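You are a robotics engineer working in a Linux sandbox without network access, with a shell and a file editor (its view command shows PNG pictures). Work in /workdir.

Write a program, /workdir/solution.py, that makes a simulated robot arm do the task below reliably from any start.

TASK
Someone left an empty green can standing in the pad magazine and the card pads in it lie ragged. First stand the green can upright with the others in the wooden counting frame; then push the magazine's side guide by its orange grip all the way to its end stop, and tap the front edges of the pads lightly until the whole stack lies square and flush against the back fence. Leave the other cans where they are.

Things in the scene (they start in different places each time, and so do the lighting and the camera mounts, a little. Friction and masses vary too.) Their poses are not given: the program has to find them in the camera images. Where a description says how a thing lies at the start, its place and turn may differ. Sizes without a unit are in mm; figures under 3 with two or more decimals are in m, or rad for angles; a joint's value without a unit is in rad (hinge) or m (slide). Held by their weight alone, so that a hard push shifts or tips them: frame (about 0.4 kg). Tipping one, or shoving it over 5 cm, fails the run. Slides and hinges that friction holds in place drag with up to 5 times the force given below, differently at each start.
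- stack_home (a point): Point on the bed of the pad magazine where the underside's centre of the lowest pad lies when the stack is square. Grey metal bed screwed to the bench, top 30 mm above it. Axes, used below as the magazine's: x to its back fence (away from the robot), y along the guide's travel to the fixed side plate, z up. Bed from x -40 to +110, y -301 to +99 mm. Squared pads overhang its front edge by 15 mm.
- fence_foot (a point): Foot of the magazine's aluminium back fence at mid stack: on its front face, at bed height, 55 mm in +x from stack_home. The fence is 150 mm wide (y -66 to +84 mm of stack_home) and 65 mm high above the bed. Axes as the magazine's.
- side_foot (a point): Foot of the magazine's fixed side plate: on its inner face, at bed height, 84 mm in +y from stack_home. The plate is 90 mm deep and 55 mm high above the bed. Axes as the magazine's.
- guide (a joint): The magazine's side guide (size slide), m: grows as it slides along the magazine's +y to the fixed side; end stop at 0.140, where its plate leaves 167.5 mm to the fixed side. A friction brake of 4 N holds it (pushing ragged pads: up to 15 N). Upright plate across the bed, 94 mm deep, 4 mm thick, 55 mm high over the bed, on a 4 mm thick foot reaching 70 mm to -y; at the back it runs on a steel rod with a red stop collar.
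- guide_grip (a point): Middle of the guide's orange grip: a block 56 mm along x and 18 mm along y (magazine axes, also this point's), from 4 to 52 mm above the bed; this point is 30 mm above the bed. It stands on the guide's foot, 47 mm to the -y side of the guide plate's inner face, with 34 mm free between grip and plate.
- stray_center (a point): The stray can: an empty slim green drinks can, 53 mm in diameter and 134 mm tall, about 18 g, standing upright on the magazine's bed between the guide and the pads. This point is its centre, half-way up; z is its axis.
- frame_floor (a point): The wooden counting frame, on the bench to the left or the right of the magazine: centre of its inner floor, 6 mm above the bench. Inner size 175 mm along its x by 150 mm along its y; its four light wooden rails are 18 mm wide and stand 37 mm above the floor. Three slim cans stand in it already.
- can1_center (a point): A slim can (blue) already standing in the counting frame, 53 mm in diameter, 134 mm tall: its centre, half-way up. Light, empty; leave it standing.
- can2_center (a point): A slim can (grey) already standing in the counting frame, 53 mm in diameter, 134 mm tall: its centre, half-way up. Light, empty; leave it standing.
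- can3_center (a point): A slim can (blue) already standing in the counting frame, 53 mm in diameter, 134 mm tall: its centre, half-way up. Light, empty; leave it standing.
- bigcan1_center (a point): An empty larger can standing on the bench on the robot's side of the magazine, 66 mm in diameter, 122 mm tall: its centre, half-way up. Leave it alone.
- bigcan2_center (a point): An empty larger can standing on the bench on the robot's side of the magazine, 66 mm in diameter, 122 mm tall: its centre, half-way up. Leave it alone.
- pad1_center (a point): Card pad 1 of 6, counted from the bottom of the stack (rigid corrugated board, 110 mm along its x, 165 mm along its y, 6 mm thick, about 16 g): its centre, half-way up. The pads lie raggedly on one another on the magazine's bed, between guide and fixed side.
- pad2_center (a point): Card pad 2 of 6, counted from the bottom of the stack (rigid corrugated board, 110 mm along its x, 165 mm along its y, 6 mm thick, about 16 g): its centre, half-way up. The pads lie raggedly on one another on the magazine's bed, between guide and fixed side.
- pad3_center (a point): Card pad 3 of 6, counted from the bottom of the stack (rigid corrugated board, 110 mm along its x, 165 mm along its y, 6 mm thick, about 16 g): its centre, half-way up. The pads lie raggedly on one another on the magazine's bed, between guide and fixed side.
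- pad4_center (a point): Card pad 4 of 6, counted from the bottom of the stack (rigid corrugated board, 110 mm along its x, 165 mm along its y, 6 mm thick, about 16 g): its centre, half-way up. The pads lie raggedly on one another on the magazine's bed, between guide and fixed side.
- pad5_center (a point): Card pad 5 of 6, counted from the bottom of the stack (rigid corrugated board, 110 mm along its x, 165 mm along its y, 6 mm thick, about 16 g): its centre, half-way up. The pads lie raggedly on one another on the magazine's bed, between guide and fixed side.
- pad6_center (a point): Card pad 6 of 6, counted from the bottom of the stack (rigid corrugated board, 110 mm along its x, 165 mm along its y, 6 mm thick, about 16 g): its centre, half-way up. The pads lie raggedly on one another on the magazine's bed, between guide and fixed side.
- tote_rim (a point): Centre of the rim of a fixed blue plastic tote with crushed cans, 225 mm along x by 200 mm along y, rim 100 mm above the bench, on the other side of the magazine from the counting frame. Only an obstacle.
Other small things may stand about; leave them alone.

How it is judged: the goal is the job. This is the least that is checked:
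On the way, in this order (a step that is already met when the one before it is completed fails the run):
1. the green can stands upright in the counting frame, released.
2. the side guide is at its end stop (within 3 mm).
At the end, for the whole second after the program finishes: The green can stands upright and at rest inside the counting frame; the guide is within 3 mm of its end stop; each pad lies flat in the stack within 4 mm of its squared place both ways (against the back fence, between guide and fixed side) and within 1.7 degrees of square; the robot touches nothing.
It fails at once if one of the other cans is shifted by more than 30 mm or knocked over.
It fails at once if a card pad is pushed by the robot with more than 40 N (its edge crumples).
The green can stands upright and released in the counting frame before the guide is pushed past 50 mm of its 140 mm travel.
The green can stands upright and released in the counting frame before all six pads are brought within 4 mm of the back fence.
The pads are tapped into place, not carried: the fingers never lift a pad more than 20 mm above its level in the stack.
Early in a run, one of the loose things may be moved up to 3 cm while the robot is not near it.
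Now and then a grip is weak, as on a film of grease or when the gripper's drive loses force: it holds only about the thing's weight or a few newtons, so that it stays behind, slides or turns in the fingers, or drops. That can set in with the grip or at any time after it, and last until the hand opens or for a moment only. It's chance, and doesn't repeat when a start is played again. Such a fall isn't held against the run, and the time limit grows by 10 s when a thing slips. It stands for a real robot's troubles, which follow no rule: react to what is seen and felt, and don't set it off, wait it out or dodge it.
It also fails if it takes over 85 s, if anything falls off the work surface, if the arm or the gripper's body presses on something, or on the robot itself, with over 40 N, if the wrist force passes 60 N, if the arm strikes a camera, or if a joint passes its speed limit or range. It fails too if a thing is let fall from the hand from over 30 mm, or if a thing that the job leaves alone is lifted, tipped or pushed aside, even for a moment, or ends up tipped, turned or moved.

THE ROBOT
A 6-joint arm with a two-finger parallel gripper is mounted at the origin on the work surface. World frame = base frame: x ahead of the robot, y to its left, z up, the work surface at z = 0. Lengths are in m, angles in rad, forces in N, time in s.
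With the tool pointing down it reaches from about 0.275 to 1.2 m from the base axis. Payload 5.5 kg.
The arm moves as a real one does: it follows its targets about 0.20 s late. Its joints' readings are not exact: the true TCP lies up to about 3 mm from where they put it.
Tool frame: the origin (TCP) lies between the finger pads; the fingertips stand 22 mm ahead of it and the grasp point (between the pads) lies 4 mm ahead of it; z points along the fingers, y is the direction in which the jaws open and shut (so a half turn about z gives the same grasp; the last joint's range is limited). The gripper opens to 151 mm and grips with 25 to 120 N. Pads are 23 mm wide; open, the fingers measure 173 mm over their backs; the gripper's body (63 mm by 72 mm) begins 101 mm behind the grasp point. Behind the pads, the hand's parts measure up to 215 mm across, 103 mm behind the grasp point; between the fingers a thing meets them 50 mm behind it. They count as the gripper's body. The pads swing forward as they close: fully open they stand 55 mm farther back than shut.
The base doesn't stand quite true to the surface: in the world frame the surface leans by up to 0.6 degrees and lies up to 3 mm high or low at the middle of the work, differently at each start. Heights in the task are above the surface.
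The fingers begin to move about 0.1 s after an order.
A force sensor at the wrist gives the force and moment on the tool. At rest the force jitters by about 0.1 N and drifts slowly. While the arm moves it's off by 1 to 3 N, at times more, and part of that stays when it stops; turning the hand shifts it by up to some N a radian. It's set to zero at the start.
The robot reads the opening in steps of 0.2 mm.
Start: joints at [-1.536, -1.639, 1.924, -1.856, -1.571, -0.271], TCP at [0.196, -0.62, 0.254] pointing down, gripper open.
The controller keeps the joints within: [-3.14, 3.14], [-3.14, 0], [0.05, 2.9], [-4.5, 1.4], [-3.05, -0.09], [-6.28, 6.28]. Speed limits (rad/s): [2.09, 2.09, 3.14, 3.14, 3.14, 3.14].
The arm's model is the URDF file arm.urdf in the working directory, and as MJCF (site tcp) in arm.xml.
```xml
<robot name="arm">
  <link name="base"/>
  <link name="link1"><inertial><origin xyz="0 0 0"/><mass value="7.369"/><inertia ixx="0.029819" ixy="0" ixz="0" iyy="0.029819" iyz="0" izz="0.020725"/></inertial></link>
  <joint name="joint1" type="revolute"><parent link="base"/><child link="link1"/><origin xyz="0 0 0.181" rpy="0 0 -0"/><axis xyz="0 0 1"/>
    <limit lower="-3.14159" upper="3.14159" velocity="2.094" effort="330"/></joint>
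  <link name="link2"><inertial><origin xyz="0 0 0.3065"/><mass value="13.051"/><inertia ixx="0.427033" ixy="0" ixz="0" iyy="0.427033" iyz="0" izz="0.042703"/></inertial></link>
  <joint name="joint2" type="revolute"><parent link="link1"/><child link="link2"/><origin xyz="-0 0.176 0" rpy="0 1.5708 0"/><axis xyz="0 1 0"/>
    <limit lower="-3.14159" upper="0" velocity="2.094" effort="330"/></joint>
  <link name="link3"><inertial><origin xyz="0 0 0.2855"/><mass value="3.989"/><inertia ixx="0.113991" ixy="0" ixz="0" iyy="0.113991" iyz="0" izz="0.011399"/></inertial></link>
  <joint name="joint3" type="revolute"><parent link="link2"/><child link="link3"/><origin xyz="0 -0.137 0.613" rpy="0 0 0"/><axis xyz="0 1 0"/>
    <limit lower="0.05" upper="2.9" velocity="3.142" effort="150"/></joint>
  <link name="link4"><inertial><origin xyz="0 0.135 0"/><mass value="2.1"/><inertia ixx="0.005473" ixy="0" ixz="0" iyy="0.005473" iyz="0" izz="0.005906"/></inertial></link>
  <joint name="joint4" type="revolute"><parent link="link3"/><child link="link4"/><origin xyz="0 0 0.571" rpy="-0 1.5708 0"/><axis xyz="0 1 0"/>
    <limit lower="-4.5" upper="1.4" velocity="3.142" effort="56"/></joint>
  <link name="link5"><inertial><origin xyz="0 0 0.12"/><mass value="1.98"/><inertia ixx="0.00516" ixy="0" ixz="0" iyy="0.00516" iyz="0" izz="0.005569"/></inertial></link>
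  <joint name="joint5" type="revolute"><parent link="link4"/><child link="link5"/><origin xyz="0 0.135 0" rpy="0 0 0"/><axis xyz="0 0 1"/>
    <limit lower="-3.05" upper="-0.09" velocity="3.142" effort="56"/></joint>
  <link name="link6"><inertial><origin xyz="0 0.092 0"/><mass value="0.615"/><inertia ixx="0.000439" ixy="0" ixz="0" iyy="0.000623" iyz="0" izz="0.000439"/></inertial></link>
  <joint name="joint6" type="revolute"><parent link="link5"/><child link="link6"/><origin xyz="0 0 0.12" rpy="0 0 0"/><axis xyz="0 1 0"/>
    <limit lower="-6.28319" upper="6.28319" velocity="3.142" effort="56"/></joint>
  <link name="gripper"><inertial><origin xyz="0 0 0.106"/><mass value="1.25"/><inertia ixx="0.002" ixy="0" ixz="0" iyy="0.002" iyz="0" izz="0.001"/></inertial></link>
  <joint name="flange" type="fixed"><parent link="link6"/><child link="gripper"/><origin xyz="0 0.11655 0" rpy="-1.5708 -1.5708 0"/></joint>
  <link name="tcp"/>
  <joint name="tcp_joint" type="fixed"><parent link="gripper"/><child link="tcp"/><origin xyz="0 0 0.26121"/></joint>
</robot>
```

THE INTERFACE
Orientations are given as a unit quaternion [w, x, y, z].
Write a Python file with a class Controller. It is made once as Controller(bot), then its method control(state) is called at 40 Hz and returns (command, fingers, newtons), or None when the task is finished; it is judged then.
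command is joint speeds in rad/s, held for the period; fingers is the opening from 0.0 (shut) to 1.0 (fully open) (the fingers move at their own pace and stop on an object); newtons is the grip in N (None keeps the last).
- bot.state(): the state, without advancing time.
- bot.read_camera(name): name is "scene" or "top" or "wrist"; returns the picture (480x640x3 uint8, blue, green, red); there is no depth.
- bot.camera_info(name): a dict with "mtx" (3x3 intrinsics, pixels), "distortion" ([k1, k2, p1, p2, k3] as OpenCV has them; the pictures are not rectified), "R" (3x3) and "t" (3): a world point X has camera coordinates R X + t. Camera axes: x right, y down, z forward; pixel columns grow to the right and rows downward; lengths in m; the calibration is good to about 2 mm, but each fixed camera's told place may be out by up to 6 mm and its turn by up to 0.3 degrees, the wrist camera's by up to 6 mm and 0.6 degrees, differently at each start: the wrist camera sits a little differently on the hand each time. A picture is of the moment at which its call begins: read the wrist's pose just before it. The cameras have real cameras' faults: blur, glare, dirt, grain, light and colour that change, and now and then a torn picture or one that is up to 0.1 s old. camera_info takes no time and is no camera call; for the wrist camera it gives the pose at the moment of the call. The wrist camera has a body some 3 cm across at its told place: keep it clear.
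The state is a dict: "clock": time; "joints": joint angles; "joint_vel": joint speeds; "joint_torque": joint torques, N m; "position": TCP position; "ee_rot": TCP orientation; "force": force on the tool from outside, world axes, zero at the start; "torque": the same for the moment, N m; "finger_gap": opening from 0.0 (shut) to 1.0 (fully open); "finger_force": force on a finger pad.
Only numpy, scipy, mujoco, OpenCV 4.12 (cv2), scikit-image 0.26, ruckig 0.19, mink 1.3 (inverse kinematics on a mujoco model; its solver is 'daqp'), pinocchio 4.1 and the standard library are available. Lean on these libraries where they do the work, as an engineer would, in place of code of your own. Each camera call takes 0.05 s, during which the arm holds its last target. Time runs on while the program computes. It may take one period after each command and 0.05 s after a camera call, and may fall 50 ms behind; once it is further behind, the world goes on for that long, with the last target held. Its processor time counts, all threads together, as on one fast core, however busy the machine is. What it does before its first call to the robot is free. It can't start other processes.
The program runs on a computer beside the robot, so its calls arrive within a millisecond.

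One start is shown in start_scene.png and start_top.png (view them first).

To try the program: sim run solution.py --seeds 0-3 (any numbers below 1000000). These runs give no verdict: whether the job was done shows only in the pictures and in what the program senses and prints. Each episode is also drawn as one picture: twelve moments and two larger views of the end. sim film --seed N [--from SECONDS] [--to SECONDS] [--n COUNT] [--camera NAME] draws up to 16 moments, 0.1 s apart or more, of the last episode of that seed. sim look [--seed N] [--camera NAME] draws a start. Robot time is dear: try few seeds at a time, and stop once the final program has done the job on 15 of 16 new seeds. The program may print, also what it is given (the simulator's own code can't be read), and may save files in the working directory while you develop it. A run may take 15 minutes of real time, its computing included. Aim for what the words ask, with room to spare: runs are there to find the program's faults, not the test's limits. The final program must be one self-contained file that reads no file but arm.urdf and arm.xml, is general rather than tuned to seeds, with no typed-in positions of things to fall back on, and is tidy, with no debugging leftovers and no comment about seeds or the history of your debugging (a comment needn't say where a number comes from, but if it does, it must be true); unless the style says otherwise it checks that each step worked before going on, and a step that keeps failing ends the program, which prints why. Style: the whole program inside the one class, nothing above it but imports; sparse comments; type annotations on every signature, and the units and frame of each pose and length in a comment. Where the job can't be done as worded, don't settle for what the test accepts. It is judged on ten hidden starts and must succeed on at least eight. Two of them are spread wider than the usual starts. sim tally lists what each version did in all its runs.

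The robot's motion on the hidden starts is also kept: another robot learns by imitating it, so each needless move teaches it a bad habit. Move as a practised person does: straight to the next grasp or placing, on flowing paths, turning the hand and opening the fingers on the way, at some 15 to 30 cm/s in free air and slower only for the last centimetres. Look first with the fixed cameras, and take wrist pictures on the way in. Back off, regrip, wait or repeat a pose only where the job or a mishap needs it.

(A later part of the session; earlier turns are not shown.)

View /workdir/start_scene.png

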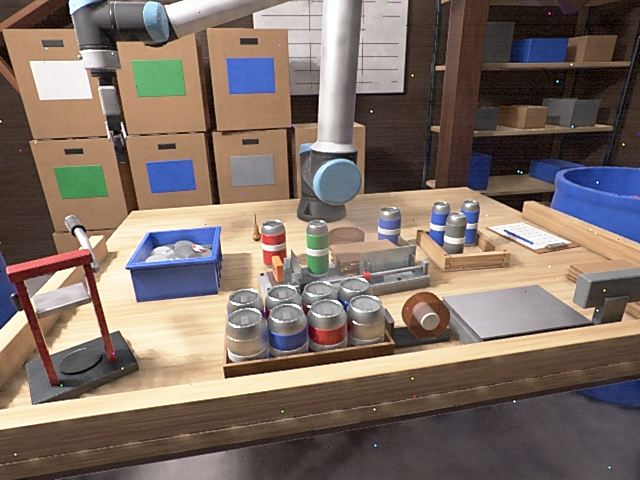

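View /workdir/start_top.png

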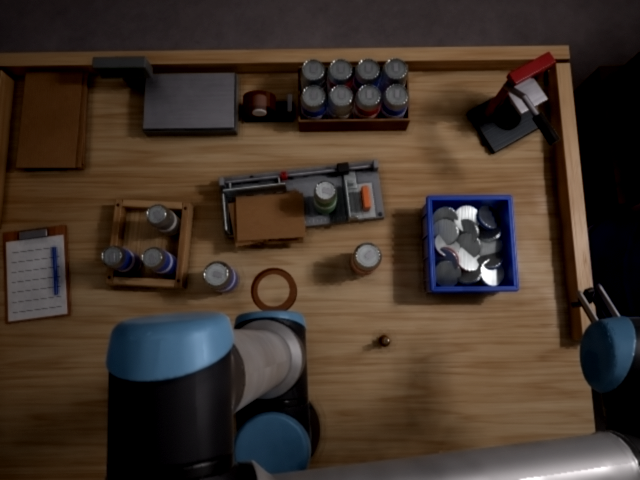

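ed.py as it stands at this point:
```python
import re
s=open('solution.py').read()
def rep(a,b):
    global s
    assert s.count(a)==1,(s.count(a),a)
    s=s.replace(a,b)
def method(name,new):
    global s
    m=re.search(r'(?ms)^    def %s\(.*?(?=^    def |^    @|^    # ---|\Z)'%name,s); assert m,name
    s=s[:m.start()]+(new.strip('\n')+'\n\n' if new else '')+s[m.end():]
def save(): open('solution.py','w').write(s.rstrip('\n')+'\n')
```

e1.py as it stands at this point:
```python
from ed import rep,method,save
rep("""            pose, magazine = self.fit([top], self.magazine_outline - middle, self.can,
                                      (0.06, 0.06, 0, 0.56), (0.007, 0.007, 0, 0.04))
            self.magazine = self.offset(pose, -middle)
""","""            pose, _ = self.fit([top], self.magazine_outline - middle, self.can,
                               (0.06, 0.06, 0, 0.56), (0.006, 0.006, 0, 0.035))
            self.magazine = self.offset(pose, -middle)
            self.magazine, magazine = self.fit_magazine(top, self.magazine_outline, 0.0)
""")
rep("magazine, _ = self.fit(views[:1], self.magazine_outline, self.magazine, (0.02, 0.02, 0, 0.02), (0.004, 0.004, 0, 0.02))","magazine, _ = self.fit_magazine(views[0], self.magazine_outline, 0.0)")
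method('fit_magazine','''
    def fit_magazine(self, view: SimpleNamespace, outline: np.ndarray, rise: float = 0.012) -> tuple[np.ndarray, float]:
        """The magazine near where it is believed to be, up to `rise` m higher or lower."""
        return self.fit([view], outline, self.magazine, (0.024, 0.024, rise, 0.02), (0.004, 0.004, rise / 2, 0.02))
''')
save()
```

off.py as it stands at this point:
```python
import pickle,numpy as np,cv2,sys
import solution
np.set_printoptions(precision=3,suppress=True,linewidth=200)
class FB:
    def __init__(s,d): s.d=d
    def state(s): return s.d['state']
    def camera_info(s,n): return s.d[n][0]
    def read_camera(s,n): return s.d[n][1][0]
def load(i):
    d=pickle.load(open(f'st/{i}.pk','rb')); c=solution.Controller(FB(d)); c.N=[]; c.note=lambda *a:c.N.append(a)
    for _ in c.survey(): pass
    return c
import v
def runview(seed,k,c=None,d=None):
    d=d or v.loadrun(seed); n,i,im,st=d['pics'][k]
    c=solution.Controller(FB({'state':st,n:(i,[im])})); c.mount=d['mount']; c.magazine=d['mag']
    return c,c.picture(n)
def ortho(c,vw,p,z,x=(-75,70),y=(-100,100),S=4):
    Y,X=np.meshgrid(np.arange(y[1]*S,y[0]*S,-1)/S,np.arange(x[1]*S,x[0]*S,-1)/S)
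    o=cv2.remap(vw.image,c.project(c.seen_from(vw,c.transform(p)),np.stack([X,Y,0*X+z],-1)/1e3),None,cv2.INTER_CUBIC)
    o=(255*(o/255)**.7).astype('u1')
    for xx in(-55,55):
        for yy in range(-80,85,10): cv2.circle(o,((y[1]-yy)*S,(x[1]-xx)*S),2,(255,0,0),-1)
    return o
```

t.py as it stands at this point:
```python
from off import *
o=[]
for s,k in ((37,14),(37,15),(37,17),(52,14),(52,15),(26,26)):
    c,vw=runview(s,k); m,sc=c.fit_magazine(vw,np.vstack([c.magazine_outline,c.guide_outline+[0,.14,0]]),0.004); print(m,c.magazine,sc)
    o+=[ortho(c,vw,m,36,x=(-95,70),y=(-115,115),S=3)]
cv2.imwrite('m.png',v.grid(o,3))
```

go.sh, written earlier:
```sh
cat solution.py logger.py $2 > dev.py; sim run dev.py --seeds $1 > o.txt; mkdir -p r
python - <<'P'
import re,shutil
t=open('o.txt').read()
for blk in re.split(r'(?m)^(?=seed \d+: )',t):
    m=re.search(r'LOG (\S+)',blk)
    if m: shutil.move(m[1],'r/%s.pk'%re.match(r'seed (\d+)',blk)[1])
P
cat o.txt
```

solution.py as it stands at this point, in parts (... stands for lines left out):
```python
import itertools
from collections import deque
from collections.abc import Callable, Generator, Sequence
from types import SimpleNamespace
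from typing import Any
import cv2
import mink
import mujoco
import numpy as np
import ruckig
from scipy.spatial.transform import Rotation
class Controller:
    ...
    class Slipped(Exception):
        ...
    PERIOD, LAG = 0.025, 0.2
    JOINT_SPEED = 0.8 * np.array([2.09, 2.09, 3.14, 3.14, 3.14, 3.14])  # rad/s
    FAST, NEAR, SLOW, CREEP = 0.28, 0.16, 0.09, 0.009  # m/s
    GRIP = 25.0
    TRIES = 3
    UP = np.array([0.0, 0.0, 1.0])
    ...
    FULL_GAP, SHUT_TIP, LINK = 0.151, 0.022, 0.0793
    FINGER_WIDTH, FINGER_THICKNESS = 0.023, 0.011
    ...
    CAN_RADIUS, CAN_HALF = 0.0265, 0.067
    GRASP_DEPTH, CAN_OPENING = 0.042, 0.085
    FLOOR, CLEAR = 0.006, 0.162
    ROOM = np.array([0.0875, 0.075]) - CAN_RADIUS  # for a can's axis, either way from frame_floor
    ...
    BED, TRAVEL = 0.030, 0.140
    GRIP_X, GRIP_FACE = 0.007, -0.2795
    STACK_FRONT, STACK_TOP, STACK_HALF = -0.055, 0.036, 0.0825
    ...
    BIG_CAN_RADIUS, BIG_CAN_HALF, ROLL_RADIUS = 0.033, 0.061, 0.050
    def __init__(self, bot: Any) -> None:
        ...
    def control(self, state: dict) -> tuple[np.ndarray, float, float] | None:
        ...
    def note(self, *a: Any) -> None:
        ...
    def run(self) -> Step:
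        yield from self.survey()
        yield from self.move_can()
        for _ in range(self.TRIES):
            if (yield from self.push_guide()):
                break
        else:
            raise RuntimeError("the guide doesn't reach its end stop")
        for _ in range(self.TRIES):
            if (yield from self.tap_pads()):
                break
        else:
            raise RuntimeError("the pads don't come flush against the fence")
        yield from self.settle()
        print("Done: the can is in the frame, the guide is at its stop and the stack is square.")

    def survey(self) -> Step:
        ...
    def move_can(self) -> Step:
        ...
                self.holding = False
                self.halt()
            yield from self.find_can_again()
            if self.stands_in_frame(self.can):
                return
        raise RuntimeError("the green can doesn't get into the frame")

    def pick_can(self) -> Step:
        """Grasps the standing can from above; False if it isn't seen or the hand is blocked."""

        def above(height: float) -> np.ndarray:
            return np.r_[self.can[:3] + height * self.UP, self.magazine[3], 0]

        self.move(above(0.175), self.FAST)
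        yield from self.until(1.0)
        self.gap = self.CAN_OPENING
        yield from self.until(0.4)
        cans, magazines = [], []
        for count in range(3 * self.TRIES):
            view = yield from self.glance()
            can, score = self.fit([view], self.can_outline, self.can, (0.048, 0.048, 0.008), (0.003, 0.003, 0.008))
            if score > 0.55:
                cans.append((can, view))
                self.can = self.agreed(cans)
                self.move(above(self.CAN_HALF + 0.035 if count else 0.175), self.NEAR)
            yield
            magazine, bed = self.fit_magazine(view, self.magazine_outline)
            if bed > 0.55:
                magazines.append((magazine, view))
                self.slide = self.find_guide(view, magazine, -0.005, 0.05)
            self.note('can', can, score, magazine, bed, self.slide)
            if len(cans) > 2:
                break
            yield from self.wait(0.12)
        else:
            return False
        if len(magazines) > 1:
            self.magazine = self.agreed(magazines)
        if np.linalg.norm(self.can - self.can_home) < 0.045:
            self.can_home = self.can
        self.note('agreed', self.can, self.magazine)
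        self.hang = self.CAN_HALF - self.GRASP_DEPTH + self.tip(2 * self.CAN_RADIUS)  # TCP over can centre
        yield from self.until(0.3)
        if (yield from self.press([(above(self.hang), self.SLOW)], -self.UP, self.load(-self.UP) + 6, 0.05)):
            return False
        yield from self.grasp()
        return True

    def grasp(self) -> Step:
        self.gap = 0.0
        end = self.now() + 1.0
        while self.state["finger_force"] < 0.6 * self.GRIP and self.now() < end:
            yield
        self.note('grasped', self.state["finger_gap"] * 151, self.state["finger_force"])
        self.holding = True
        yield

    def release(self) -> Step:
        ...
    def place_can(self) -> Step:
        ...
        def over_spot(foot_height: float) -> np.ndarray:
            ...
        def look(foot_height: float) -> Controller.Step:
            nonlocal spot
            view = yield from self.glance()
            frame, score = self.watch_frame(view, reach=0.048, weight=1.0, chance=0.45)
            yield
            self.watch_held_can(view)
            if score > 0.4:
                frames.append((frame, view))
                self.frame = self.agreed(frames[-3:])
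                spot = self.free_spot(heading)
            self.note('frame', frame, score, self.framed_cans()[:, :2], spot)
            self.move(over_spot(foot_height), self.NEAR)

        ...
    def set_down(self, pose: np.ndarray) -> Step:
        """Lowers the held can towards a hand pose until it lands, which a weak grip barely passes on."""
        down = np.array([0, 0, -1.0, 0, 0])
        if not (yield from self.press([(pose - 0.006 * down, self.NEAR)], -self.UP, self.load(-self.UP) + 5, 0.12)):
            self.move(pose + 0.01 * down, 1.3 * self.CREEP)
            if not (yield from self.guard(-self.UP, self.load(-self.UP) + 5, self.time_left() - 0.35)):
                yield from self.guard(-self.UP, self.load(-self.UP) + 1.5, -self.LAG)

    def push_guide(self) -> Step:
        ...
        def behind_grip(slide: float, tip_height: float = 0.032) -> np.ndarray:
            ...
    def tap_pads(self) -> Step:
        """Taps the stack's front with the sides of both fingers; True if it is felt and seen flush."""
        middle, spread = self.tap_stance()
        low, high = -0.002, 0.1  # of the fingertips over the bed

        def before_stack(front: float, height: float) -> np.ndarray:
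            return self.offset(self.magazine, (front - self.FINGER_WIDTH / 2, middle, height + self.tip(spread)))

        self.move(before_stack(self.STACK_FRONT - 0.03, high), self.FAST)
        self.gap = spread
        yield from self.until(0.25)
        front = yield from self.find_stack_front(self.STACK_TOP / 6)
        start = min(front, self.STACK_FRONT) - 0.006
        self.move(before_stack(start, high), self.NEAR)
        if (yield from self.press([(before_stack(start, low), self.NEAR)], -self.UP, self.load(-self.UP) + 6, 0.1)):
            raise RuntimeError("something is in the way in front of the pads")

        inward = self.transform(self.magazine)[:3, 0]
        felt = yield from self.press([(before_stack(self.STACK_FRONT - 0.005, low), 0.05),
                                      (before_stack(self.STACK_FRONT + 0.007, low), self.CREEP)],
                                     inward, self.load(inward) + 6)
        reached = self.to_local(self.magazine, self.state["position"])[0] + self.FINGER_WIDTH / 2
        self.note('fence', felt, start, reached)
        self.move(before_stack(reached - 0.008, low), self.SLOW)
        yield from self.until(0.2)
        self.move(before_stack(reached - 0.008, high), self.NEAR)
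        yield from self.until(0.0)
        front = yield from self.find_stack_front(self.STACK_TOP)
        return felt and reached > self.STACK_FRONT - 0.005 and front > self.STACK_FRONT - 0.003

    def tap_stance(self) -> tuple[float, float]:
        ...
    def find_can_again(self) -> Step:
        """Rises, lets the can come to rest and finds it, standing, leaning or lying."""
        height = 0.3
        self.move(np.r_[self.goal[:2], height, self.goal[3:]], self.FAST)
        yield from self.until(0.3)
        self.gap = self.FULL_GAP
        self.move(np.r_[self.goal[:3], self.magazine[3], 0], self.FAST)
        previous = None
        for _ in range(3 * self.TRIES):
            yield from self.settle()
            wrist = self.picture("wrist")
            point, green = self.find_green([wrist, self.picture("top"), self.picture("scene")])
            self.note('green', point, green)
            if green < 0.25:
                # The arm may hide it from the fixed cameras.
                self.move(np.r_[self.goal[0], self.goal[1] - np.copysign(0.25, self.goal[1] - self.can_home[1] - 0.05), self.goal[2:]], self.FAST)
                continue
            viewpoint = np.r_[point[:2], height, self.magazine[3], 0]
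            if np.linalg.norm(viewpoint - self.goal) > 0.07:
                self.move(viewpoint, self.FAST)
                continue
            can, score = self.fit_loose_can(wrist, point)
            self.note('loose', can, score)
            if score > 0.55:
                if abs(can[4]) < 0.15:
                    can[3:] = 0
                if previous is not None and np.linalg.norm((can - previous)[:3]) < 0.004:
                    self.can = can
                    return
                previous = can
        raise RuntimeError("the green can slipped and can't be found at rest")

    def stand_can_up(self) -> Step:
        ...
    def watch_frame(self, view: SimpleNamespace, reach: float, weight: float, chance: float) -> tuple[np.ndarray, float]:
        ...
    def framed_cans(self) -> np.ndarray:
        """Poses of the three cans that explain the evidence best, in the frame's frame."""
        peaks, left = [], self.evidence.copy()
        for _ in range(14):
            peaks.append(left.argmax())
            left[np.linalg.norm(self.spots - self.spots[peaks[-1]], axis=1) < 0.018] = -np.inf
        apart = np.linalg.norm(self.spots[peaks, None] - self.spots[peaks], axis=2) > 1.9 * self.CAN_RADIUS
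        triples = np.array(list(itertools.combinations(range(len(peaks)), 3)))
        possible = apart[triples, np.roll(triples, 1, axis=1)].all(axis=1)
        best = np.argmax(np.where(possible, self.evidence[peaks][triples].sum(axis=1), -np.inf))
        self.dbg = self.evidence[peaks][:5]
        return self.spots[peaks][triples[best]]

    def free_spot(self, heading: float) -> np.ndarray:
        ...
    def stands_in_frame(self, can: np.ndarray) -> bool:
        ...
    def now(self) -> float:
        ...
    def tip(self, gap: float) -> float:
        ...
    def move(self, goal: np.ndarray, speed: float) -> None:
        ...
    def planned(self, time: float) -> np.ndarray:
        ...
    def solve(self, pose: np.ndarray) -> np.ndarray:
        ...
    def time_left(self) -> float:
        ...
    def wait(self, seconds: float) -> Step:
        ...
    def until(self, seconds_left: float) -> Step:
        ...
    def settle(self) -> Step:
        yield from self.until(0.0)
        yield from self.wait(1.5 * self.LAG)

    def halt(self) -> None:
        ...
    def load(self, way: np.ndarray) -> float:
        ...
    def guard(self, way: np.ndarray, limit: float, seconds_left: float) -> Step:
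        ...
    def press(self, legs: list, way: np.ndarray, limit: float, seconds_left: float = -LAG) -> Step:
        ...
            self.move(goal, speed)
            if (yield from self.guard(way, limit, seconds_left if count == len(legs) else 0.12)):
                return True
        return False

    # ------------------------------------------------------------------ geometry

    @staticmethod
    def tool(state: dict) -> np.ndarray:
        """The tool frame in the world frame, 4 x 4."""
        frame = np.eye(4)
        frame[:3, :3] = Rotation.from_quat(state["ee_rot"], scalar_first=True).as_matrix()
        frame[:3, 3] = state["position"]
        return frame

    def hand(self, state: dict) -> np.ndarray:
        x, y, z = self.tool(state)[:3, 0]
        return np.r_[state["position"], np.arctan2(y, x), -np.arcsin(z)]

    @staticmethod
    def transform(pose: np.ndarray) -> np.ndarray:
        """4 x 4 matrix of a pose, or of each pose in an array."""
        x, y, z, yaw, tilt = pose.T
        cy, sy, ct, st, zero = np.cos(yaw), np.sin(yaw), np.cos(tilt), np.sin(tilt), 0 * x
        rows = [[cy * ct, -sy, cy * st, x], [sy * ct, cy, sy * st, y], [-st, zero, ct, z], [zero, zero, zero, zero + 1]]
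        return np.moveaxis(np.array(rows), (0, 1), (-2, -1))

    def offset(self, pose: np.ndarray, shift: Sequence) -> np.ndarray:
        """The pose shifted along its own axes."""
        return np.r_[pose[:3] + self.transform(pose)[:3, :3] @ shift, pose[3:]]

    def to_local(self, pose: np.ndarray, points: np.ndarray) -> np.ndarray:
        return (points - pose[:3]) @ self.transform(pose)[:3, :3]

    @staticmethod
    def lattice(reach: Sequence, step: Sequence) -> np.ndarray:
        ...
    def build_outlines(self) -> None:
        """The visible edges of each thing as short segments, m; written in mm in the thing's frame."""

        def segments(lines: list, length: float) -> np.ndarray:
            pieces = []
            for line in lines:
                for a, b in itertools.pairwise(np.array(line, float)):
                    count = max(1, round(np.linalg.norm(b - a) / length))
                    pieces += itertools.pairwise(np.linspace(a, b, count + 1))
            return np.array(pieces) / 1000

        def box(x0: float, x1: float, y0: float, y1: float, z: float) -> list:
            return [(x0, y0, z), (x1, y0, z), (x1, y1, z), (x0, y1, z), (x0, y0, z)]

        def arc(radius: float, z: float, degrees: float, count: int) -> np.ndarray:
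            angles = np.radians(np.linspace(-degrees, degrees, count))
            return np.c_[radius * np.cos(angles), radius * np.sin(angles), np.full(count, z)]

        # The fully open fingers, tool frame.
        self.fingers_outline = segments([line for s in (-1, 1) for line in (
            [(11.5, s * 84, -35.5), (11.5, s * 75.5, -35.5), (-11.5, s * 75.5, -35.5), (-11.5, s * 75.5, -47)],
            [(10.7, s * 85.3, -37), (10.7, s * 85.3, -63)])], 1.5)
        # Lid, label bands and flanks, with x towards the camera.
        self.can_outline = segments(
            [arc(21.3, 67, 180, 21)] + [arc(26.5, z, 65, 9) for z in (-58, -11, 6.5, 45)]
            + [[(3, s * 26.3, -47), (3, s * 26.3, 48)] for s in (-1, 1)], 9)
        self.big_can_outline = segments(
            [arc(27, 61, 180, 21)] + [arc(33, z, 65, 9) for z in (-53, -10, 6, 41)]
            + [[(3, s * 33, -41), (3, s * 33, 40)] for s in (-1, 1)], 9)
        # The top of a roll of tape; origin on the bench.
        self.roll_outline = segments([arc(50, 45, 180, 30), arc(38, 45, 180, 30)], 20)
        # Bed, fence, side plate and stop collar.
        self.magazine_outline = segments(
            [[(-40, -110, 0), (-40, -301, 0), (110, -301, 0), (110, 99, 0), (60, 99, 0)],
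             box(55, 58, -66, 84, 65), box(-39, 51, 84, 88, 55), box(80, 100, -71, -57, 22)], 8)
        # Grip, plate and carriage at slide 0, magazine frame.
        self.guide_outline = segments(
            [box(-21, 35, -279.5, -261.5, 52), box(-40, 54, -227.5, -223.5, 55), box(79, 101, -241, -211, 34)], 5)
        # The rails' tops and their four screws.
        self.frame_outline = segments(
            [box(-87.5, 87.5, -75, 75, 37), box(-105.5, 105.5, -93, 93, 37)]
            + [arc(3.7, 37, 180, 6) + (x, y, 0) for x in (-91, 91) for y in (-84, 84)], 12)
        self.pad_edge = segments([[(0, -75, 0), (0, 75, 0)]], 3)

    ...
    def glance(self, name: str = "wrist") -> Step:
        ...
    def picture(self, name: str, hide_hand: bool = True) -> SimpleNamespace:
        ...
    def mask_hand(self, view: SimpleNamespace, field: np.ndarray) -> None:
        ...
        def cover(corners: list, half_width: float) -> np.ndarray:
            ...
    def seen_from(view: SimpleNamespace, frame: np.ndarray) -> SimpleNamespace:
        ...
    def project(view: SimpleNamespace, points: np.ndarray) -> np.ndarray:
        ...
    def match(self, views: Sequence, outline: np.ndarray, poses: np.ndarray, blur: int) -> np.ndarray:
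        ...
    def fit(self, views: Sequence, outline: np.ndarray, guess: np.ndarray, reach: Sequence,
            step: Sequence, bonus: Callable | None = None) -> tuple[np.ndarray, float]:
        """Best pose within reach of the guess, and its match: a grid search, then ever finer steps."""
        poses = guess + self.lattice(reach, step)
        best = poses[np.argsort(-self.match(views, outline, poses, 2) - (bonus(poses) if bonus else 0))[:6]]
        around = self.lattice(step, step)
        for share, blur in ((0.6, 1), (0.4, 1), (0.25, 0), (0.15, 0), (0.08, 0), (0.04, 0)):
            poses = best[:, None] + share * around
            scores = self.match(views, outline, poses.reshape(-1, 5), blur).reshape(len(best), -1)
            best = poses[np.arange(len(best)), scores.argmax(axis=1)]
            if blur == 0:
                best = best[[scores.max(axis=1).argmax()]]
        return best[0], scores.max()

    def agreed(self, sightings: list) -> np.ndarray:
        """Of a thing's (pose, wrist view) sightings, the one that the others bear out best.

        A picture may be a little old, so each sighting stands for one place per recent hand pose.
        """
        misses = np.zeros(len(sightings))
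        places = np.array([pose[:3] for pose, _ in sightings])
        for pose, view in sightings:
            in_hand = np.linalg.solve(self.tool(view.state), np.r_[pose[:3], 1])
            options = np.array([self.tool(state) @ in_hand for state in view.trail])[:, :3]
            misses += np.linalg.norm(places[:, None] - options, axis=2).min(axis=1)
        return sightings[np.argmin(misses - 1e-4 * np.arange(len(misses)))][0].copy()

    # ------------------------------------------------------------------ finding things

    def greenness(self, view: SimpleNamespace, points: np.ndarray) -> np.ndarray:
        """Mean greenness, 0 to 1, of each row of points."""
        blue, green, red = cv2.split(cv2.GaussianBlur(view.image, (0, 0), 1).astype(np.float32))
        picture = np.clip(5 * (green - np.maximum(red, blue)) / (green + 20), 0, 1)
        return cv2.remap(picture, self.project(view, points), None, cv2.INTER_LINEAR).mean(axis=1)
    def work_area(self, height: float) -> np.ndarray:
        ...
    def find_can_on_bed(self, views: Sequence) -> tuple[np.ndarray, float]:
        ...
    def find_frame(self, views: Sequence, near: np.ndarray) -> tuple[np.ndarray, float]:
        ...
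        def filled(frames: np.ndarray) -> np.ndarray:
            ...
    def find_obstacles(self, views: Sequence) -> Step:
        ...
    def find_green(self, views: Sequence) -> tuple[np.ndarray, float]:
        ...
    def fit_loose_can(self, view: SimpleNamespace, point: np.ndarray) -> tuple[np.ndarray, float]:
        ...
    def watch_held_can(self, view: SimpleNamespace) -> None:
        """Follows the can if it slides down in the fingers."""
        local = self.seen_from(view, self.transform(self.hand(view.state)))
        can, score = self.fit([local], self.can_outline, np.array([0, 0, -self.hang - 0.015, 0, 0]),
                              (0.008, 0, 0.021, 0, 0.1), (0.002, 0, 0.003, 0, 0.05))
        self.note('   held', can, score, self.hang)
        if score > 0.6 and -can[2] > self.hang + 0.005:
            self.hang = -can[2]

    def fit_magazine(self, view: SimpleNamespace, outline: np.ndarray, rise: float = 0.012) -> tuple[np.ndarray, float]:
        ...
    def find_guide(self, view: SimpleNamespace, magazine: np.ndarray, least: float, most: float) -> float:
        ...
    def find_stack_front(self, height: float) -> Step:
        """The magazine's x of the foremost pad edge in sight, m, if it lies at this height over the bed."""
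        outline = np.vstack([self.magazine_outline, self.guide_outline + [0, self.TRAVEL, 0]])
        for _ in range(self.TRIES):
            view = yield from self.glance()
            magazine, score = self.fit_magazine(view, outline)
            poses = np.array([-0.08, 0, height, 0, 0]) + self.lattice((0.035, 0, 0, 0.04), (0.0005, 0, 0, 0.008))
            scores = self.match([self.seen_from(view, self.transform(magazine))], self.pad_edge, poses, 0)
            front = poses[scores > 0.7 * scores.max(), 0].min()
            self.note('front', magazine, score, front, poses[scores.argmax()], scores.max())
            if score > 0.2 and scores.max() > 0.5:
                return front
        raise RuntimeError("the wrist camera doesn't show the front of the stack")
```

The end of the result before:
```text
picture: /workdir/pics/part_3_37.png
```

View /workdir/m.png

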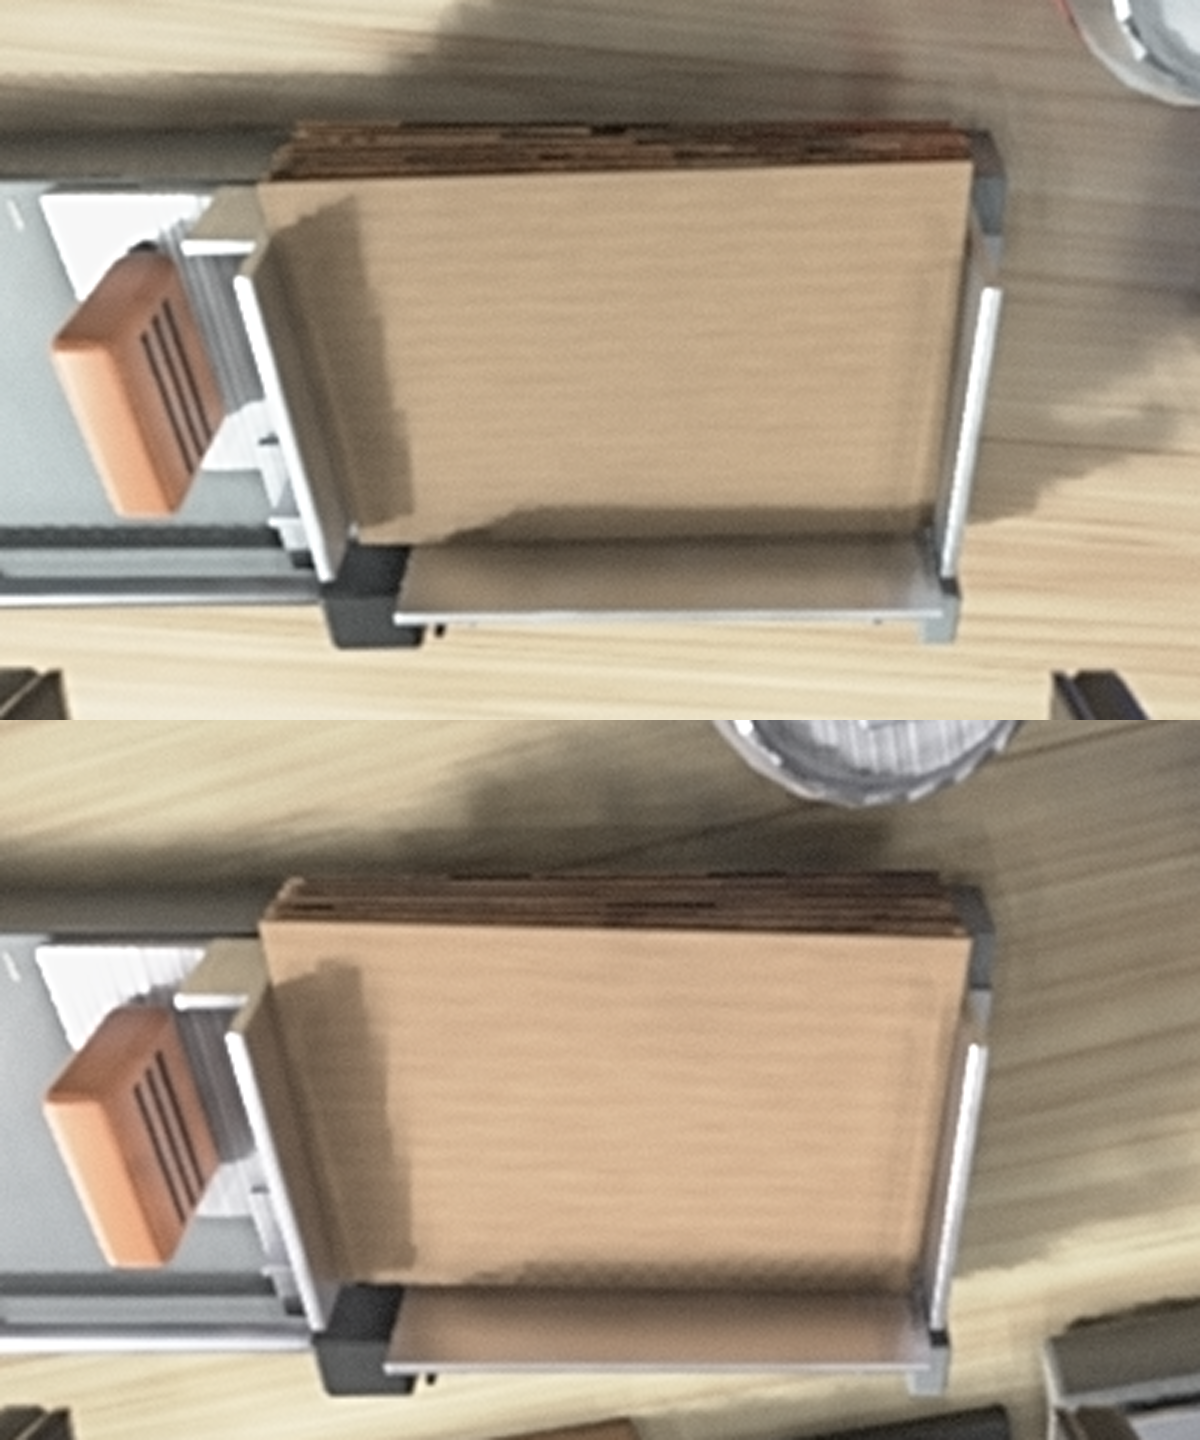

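```bash
cd /workdir; cat > e1.py <<'E'
from ed import rep,method,save
rep("""        # Bed, fence, side plate and stop collar.
        self.magazine_outline = segments(
            [[(-40, -110, 0), (-40, -301, 0), (110, -301, 0), (110, 99, 0), (60, 99, 0)],
             box(55, 58, -66, 84, 65), box(-39, 51, 84, 88, 55), box(80, 100, -71, -57, 22)], 8)
""","""        # Long edges of bed and fence; short ones of bed, side plate, fence ribs and stop collar, weighing more.
        self.magazine_outline = np.vstack([
            segments([[(-40, -301, 0), (-40, -110, 0)], [(110, -301, 0), (110, 99, 0)], box(55, 58, -66, 84, 65)], 11),
            segments([[(-40, -301, 0), (110, -301, 0)], [(60, 99, 0), (110, 99, 0)], box(-39, 51, 84, 88, 55),
                      box(60, 80, -54, -50, 45), box(60, 80, 67, 71, 45), box(80, 100, -71, -57, 22)], 5)])
""")
rep("""        best = poses[np.argsort(-self.match(views, outline, poses, 2) - (bonus(poses) if bonus else 0))[:6]]
""","""        scores = self.match(views, outline, poses, 2) + (bonus(poses) if bonus else 0)
        best = poses[self.peaks(poses, scores, 1.5 * step[0], 5)]
""")
rep("""        peaks, left = [], self.evidence.copy()
        for _ in range(14):
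            peaks.append(left.argmax())
            left[np.linalg.norm(self.spots - self.spots[peaks[-1]], axis=1) < 0.018] = -np.inf
""","""        peaks = self.peaks(self.spots, self.evidence, 0.018, 14)
""")
rep("    def agreed(",'''    @staticmethod
    def peaks(poses: np.ndarray, scores: np.ndarray, apart: float, count: int) -> list[int]:
        """Indices of the best poses that lie at least `apart` m from each other in x or y."""
        found, left = [], scores.copy()
        while len(found) < count and left.max() > -np.inf:
            found.append(left.argmax())
            x, y = poses[found[-1], :2]
            left[(np.abs(poses[:, 0] - x) < apart) & (np.abs(poses[:, 1] - y) < apart)] = -np.inf
        return found

    def agreed(''')
method('agreed','''
    def agreed(self, sightings: list) -> np.ndarray:
        """Of a thing's (pose, match, wrist view) sightings, the pose that the others bear out best.

        A picture may be a little old, so each sighting stands for one place per recent hand pose.
        """
        places = np.array([pose[:3] for pose, _, _ in sightings])
        misses = np.array([-0.008 * score for _, score, _ in sightings])
        for place, (_, _, view) in zip(places, sightings):
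            in_hand = np.linalg.solve(self.tool(view.state), np.r_[place, 1])
            options = np.array([self.tool(state) @ in_hand for state in view.trail])[:, :3]
            miss = np.linalg.norm(places[:, None] - options, axis=2) + 0.1 * np.linalg.norm(options - place, axis=1)
            misses += np.minimum(miss.min(axis=1), 0.007)
        return sightings[misses.argmin()][0].copy()
''')
rep("cans.append((can, view))","cans.append((can, score, view))")
rep("magazines.append((magazine, view))","magazines.append((magazine, bed, view))")
rep("frames.append((frame, view))","frames.append((frame, score, view))")
rep("magazine, score = self.fit_magazine(view, outline)","magazine, score = self.fit_magazine(view, outline, 0.0)")
rep("""        yield from self.until(0.0)
        front = yield""","""        yield from self.settle()
        front = yield""")
rep("        yield from self.settle()\n        print(","        print(")
rep("low, high = -0.002, 0.1","low, high = -0.001, 0.1")
save()
E
python e1.py
cat > t.py <<'E'
from off import *
from scipy.optimize import minimize
S=[]
for s,ks in ((5,(3,4,5)),(37,(3,4,5)),(52,(3,4,5)),(26,(3,4,5,12))):
    d=v.loadrun(s)
    for k in ks:
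        c,vw=runview(s,k,d=d); c.magazine=load(s).magazine
        m,sc=c.fit_magazine(vw,c.magazine_outline); 
        p,sc2=c.fit([vw],c.can_outline,c.offset(m,(0,-.16,.067))*[1,1,1,0,0],(.04,.04,.008),(.003,.003,.008))
        print(s,k,m*1e3,round(sc,2),c.to_local(m,p[:3])*1e3)
        if not(s==5 and k==4): S.append((c,vw,np.r_[p[:2],m[2]+.067,0,0]))
def out(x): return v.edges([v.arc(x[4],67,180,21)]+[v.arc(x[5],h,65,9) for h in x[:4]]+[[(3,s*x[6],-47),(3,s*x[6],48)] for s in(1,-1)],9)
def f(x):
    o=out(x);t=0
    for c,vw,p in S:
        c.can_outline=o; t+=c.fit([vw],o,p,(.004,.004),(.002,.002))[1]
    return -t/len(S)
x0=np.array([-58,-11,6.5,45,21.3,26.5,26.3]);print(f(x0))
r=minimize(f,x0,method='Nelder-Mead',options=dict(maxfev=250,initial_simplex=x0+np.vstack([np.zeros(7),np.diag([2,2,2,2,.6,.4,.4])])));print(r.x,r.fun)
E
python t.py
```

```text
5 3 [ 474.9299  113.4446   29.34   -104.        0.    ] 0.49 [  -4.3024 -150.8572   73.56  ]
5 4 [475.7699 119.3246  29.64   -93.4      0.    ] 0.58 [  -4.0997 -149.6874   72.28  ]
5 5 [ 475.3699  112.1646   28.14   -105.6       0.    ] 1.0 [  -4.3305 -149.5985   74.44  ]
37 3 [455.4432  81.0682  28.44   107.2      0.    ] 0.57 [   8.1014 -163.2253   74.6   ]
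37 4 [456.1632  80.0682  25.2    102.8      0.    ] 0.66 [  10.0808 -162.8495   86.52  ]
37 5 [455.8832  80.1482  26.7    102.4      0.    ] 0.99 [   9.1861 -161.8789   76.52  ]
52 3 [ 572.7417    4.9862   27.84   -244.2       0.    ] 0.48 [  -4.2142 -161.6993   70.68  ]
52 4 [ 574.1817    9.8662   14.76   -243.4       0.    ] 0.6 [  -3.5408 -167.5252   87.16  ]
52 5 [ 572.9017    3.8662   27.36   -247.        0.    ] 0.96 [  -3.1326 -161.6871   74.76  ]
26 3 [451.7536  64.3213  28.92   107.5      0.    ] 0.62 [   9.1101 -148.2798   51.    ]
26 4 [451.7536  63.5213  26.76   105.1      0.    ] 0.82 [  11.6812 -153.3588   73.96  ]
26 5 [451.7136  63.4013  27.24   102.7      0.    ] 1.1 [  12.1097 -153.4067   74.92  ]
26 12 [451.5536  63.4013  27.     102.7      0.    ] 1.12 [  11.9817 -152.3078   76.28  ]
-0.9289335211118063
[-60.6606 -15.6813   5.3999  44.3064  21.5765  26.9509  27.7445] -1.0463364273309708
```

```bash
cd /workdir; cat > t.py <<'E'
from off import *
S=[]
for i in range(0,64,3):
    c=load(i); vw=c.first_views[1]
    p,s=c.fit([vw],c.can_outline,c.can,(0,.012,.012),(.003,.003,.003)); 
    # mean colour profile along the side facing the camera
    z=np.arange(-75,76,1.)/1e3
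    X=p[:3]+np.c_[0*z+.0265,0*z,z]
    col=cv2.remap(vw.image,c.project(vw,X[None]),None,cv2.INTER_LINEAR)[0].astype(float)
    g=(col[:,1]-np.maximum(col[:,0],col[:,2]))/(col[:,1]+20); S.append(g/g.max())
g=np.median(S,0); print([ (round(z[k]*1e3+(0.5-g[k])/(g[k+1]-g[k]),1)) for k in range(len(z)-1) if (g[k]-.5)*(g[k+1]-.5)<0]);print(g.round(1))
E
python t.py
```

```text
[np.float64(-55.2), np.float64(-11.9), np.float64(8.2), np.float64(42.2)]
[-0.1 -0.1 -0.1 -0.1 -0.1 -0.1 -0.1 -0.1 -0.1 -0.1 -0.1 -0.1 -0.1 -0.1 -0.1 -0.   0.   0.1  0.2  0.4  0.5  0.6  0.7  0.8  0.8  0.8  0.8  0.8  0.8  0.8  0.8
  0.8  0.8  0.8  0.8  0.8  0.8  0.8  0.8  0.9  0.9  0.8  0.9  0.9  0.9  0.9  0.8  0.8  0.8  0.8  0.8  0.8  0.8  0.8  0.9  0.9  0.9  0.9  0.9  0.9  0.8  0.8
  0.7  0.5  0.3  0.2  0.1 -0.  -0.1 -0.1 -0.2 -0.2 -0.2 -0.2 -0.2 -0.2 -0.2 -0.1 -0.1 -0.   0.   0.1  0.3  0.5  0.7  0.8  0.9  0.9  0.9  0.9  0.9  0.9  0.9
  0.9  0.9  0.9  0.9  0.9  0.9  0.9  0.9  0.9  0.9  0.9  0.9  0.9  0.9  0.9  0.9  0.9  0.9  1.   1.   1.   0.9  0.8  0.7  0.5  0.4  0.3  0.2  0.  -0.1 -0.1
 -0.2 -0.2 -0.2 -0.2 -0.2 -0.2 -0.2 -0.2 -0.1 -0.2 -0.2 -0.2 -0.2 -0.1 -0.1 -0.1 -0.1 -0.1 -0.1 -0.1 -0.1 -0.1 -0.1 -0.1 -0.1 -0.1 -0.1]
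```

```bash
cd /workdir; cat > e1.py <<'E'
from ed import rep,method,save
method('pick_can','''
    def pick_can(self) -> Step:
        """Grasps the standing can from above; False if it isn't seen or the hand is blocked."""

        def above(height: float) -> np.ndarray:
            return np.r_[self.can[:3] + height * self.UP, self.magazine[3], 0]

        self.move(above(0.18), self.FAST)
        yield from self.until(1.0)
        self.gap = self.CAN_OPENING
        yield from self.until(0.3)
        # The can is measured in the magazine's frame, where a picture's age doesn't matter.
        place = self.to_local(self.magazine, self.can[:3])
        places, slides, magazines = [], [], []
        for _ in range(3 * self.TRIES):
            view = yield from self.glance()
            magazine, bed = self.fit_magazine(view, self.magazine_outline)
            if bed > 0.5:
                magazines.append((magazine, bed, view))
                slides.append(self.find_guide(view, magazine, -0.005, 0.06))
            yield
            local = self.seen_from(view, self.transform(magazine if bed > 0.5 else self.magazine))
            can, score = self.fit([local], self.can_outline, np.r_[place, 0, 0], (0.048, 0.048), (0.003, 0.003))
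            self.note('can', can, score, magazine, bed, slides[-1:])
            if score > 0.55:
                places.append(can[:3])
                place = np.median(places[-3:], axis=0)
                if magazines:
                    self.magazine, self.slide = self.agreed(magazines), np.median(slides)
                self.can = np.r_[self.offset(self.magazine, place)[:3], 0, 0]
                self.move(above(self.CAN_HALF + 0.04 if len(places) > 1 else 0.18), self.NEAR)
            if len(places) > 3 and np.linalg.norm(can[:3] - place) < 0.004:
                break
            yield from self.wait(0.07)
        else:
            return False
        if np.linalg.norm(self.can - self.can_home) < 0.05:
            self.can_home = self.can
        self.note('agreed', self.can, self.magazine, self.slide)
        self.hang = self.CAN_HALF - self.GRASP_DEPTH + self.tip(2 * self.CAN_RADIUS)  # TCP over can centre
        yield from self.until(0.3)
        if (yield from self.press([(above(self.hang), self.SLOW)], -self.UP, self.load(-self.UP) + 6, 0.05)):
            return False
        yield from self.grasp()
        return True
''')
rep("[arc(21.3, 67, 180, 21)] + [arc(26.5, z, 65, 9) for z in (-58, -11, 6.5, 45)]","[arc(21.8, 67, 180, 21)] + [arc(26.7, z, 65, 9) for z in (-58, -10.5, 6, 45)]")
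rep("[[(3, s * 26.3, -47), (3, s * 26.3, 48)]","[[(3, s * 26.7, -47), (3, s * 26.7, 48)]")
rep("self.hang + 0.005:","self.hang + 0.008:")
rep("pose - 0.006 * down","pose - 0.007 * down")
rep("for share, blur in ((0.6, 1), (0.4, 1), (0.25, 0),","for share, blur in ((0.7, 1), (0.5, 1), (0.35, 1), (0.25, 0),")
rep("""        height = 0.3
""","""        height = 0.28
""")
rep("""                if abs(can[4]) < 0.15:
                    can[3:] = 0
                if previous is not None and np.linalg.norm((can - previous)[:3]) < 0.004:
                    self.can = can
""","""                standing = abs(can[4]) < 0.15
                if standing or (previous is not None and np.linalg.norm((can - previous)[:3]) < 0.004):
                    self.can = np.r_[can[:3], 0, 0] if standing else can
""")
save()
E
python e1.py
cat > exp.py <<'E'
_L=Controller
class Controller(_L):
    def run(s):
        yield from super().run()
        outline = np.vstack([s.magazine_outline, s.guide_outline + [0, s.TRAVEL, 0]])
        for k in range(7):
            v=s.picture('wrist')
            if k==0: m,_=s.fit_magazine(v,outline,0.)
            p,sc=s.fit([s.seen_from(v,s.transform(m))],s.pad_edge,np.array([-.055,0,.036,0,0]),(.004,0,0,.05),(.001,0,0,.01))
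            s.note('DRIFT',p[0],np.degrees(p[3]+m[3]-s.magazine[3]))
            yield from s.wait(1.2)
E
bash go.sh 37,5,12 exp.py | grep -v "held\|room\|obstacle\|frame \["
```

```text
seed 37: ran (30.62 s, 0.27 s of it while the program computed)
  peaks (forces smoothed over 0.04 s; joint_speed as a share of its limit): {'wrist_N': 29.82, 'joint_speed': 0.3}
  printed:
    LOG d/r_1799226039.4155.pk
    0.42 #2 survey [-0.0007 -0.0008 0.0048 -0.0013 0. ] 1.3189 [ 0.4851 -0.0757 0.097 0. 0. ] 0.6306 [0.4557 0.0857 0.03 0.0907 0. ] 0.6347 [ 0.3582 -0.4352 0.006 -0.1253 0. ] 1.1902 0.6074
    0.42 #2 others 0.0055 [[-0.046 0.038] [ 0.046 -0.04 ] [-0.046 -0.046]]
    2.94 #3 can [ 0.0068 -0.1613 0.067 0. 0. ] 0.8962 [0.4557 0.0812 0.0292 0.1079 0. ] 0.6123 [(0.003999999999999992)]
    3.14 #4 can [ 0.007 -0.1621 0.067 0. 0. ] 0.8809 [0.4561 0.0801 0.026 0.1041 0. ] 0.8325 [(0.005499999999999992)]
    3.34 #5 can [ 0.0069 -0.1608 0.067 0. 0. ] 1.0205 [0.456 0.08 0.0268 0.1033 0. ] 1.0006 [(0.005499999999999992)]
    3.54 #6 can [ 0.0069 -0.161 0.067 0. 0. ] 1.032 [0.4561 0.08 0.0268 0.1017 0. ] 0.9973 [(0.004999999999999991)]
    3.54 #6 agreed [ 0.4795 -0.0795 0.0938 0. 0. ] [0.456 0.08 0.0268 0.1033 0. ] 0.0052
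    4.97 #6 grasped 52.3373 24.709
    8.84 #10 down 0.0037
    9.54 #11 stands [ 0.3975 -0.4121 0.0876 0. 0. ] 0.9278
    9.64 #12 stands [ 0.3972 -0.4115 0.0808 0. 0. ] 0.9614
    15.04 #14 stop True 24.8528 0.1424
    15.74 #15 guide [0.4553 0.0808 0.0296 0.1013 0. ] 0.5176 0.1395
    15.74 #15 stance [(([-0.1635, -0.0685, -0.03 ]), 0.05), (([-0.1167, 0.1178, 0.031 ]), 0.033), (([-0.1604, -0.0704, -0.03 ]), 0.05), (([-0.1202, 0.115 , 0.031 ]), 0.033)] 0.0 0.025 0.012
    16.77 #16 front [0.4428 0.0965 0.0268 0.1025 0. ] 0.6572 -0.083 [-0.0825 0. 0.006 0. 0. ] 1.0955
    18.99 #16 fence True -0.089 -0.0565
    20.57 #17 front [0.4555 0.0812 0.0268 0.1023 0. ] 0.5597 -0.056 [-0.0555 0. 0.036 -0.008 0. ] 1.6223
    Done: the can is in the frame, the guide is at its stop and the stack is square.
    20.62 #18 DRIFT -0.0553 -0.4068
    21.87 #19 DRIFT -0.0556 -0.0516
    23.12 #20 DRIFT -0.0559 0.2807
    24.37 #21 DRIFT -0.0562 0.5214
    25.62 #22 DRIFT -0.0565 0.7964
    26.87 #23 DRIFT -0.0568 1.0657
    28.12 #24 DRIFT -0.0571 1.186
seed 5: ran (32.02 s, 0.2 s of it while the program computed)
  peaks (forces smoothed over 0.04 s; joint_speed as a share of its limit): {'wrist_N': 24.2, 'joint_speed': 0.34}
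  printed:
    LOG d/r_1799226039.5867.pk
    0.35 #2 survey [0.0053 0.0018 0.0036 0.0034 0. ] 1.2811 [ 0.4505 -0.0368 0.097 0. 0. ] 0.7543 [ 0.479 0.1111 0.03 -0.1217 0. ] 0.7658 [ 0.3435 0.3708 0.006 -0.1428 0. ] 0.9692 0.7753
    0.35 #2 others 0.031 [[-0.058 0.046] [ 0.038 -0.046] [-0.052 -0.044]]
    2.95 #3 can [-0.0051 -0.1486 0.067 0. 0. ] 0.9043 [ 0.4751 0.1135 0.0298 -0.1047 0. ] 0.5486 [(0.026999999999999972)]
    3.15 #4 can [-0.0054 -0.1482 0.067 0. 0. ] 0.9094 [ 0.4751 0.1127 0.0279 -0.1047 0. ] 0.8469 [(0.027999999999999973)]
    3.35 #5 can [-0.0059 -0.1495 0.067 0. 0. ] 0.9186 [ 0.4751 0.1122 0.0283 -0.1039 0. ] 1.0148 [(0.028499999999999973)]
    3.55 #6 can [-0.006 -0.1496 0.067 0. 0. ] 0.9815 [ 0.4751 0.1122 0.0281 -0.1047 0. ] 1.0452 [(0.028499999999999973)]
    3.55 #6 agreed [ 0.4536 -0.0358 0.0951 0. 0. ] [ 0.4751 0.1122 0.0281 -0.1047 0. ] 0.0282
    4.97 #6 grasped 52.3373 24.6941
    9.15 #10 down 0.0043
    9.85 #11 stands [0.38 0.4022 0.074 0. 0. ] 0.7808
    15.82 #13 stop True 20.8141 0.1399
    16.52 #14 guide [ 0.4751 0.1122 0.033 -0.1047 0. ] 0.447 0.1385
    16.52 #14 stance [(([-0.184 , -0.0941, -0.03 ]), 0.05), (([-0.1863, 0.0636, 0.031 ]), 0.033), (([-0.1762, -0.0886, -0.03 ]), 0.05)] 0.0 0.06 0.012
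    17.55 #15 front [ 0.4697 0.1126 0.0281 -0.0825 0. ] 0.4469 -0.1015 [-0.085 0. 0.006 -0.04 0. ] 0.5447
    20.40 #15 fence True -0.1075 -0.0543
    21.98 #16 front [ 0.476 0.1121 0.0281 -0.1197 0. ] 0.3778 -0.057 [-0.0565 0. 0.036 0.016 0. ] 0.9876
    Done: the can is in the frame, the guide is at its stop and the stack is square.
    22.02 #17 DRIFT -0.0564 -0.1031
    23.27 #18 DRIFT -0.057 -0.4698
    24.52 #19 DRIFT -0.0575 -0.8021
    25.77 #20 DRIFT -0.0579 -0.8021
    27.02 #21 DRIFT -0.0581 -0.785
    28.27 #22 DRIFT -0.0582 -0.7506
    29.52 #23 DRIFT -0.0583 -0.7964
seed 12: ran (30.29 s, 0.22 s of it while the program computed)
  peaks (forces smoothed over 0.04 s; joint_speed as a share of its limit): {'wrist_N': 30.14, 'joint_speed': 0.31}
  printed:
    LOG d/r_1799226039.7942.pk
    0.37 #2 survey [ 0.0032 -0.0005 -0.003 -0.0052 0. ] 1.3313 [ 0.443 -0.0687 0.097 0. 0. ] 0.7684 [ 0.4726 0.0807 0.03 -0.1616 0. ] 0.6725 [ 0.4003 -0.4524 0.006 -0.1162 0. ] 1.2115 0.557
    0.37 #2 others 0.0105 [[-0.046 0.04 ] [ 0.038 -0.042] [-0.056 -0.044]]
    2.87 #3 can [-0.0061 -0.1503 0.067 0. 0. ] 0.8623 [ 0.4698 0.0777 0.0328 -0.1628 0. ] 0.5262 [(0.00699999999999999)]
    3.07 #4 can [-0.0061 -0.1494 0.067 0. 0. ] 0.9162 [ 0.4696 0.0772 0.0301 -0.1628 0. ] 0.7583 [(0.00749999999999999)]
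    3.27 #5 can [-0.0063 -0.1497 0.067 0. 0. ] 1.0223 [ 0.4695 0.0769 0.0304 -0.1642 0. ] 0.9716 [(0.00749999999999999)]
    3.47 #6 can [-0.0062 -0.1497 0.067 0. 0. ] 1.0232 [ 0.4696 0.0769 0.0301 -0.165 0. ] 0.9667 [(0.00699999999999999)]
    3.47 #6 agreed [ 0.4389 -0.0698 0.0974 0. 0. ] [ 0.4695 0.0769 0.0304 -0.1642 0. ] 0.0072
    4.89 #6 grasped 52.3373 24.94
    8.92 #10 down 0.002
    9.62 #11 stands [ 0.4481 -0.4291 0.0758 0. 0. ] 0.8576
    14.49 #13 stop True 25.1199 0.1394
    15.19 #14 guide [ 0.4698 0.0759 0.0313 -0.1642 0. ] 0.4296 0.139
    15.19 #14 stance [(([-0.1752, -0.0878, -0.03 ]), 0.05), (([-0.175 , 0.0449, 0.031 ]), 0.033), (([-0.1692, -0.0843, -0.03 ]), 0.05), (([-0.1707, 0.0442, 0.031 ]), 0.033)] -0.015 0.005 0.012
    16.17 #15 front [ 0.469 0.0765 0.0304 -0.165 0. ] 0.5383 -0.0905 [-0.0895 0. 0.006 0.016 0. ] 0.8404
    18.67 #15 fence True -0.0965 -0.0556
    20.24 #16 front [ 0.4619 0.0767 0.0304 -0.167 0. ] 0.4335 -0.0485 [-0.048 0. 0.036 0.008 0. ] 1.4863
    Done: the can is in the frame, the guide is at its stop and the stack is square.
    20.29 #17 DRIFT -0.0492 -1.8507
    21.54 #18 DRIFT -0.0493 -1.8507
    22.79 #19 DRIFT -0.0496 -1.8507
    24.04 #20 DRIFT -0.0489 -1.2777
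    25.29 #21 DRIFT -0.0497 -1.8507
    26.54 #22 DRIFT -0.0489 -1.2777
    27.79 #23 DRIFT -0.0489 -1.2777
seed 5 drawn, picture: /workdir/pics/film_79_5.png
seed 12 drawn, picture: /workdir/pics/film_79_12.png
seed 37 drawn, picture: /workdir/pics/film_79_37.png
3 run
```

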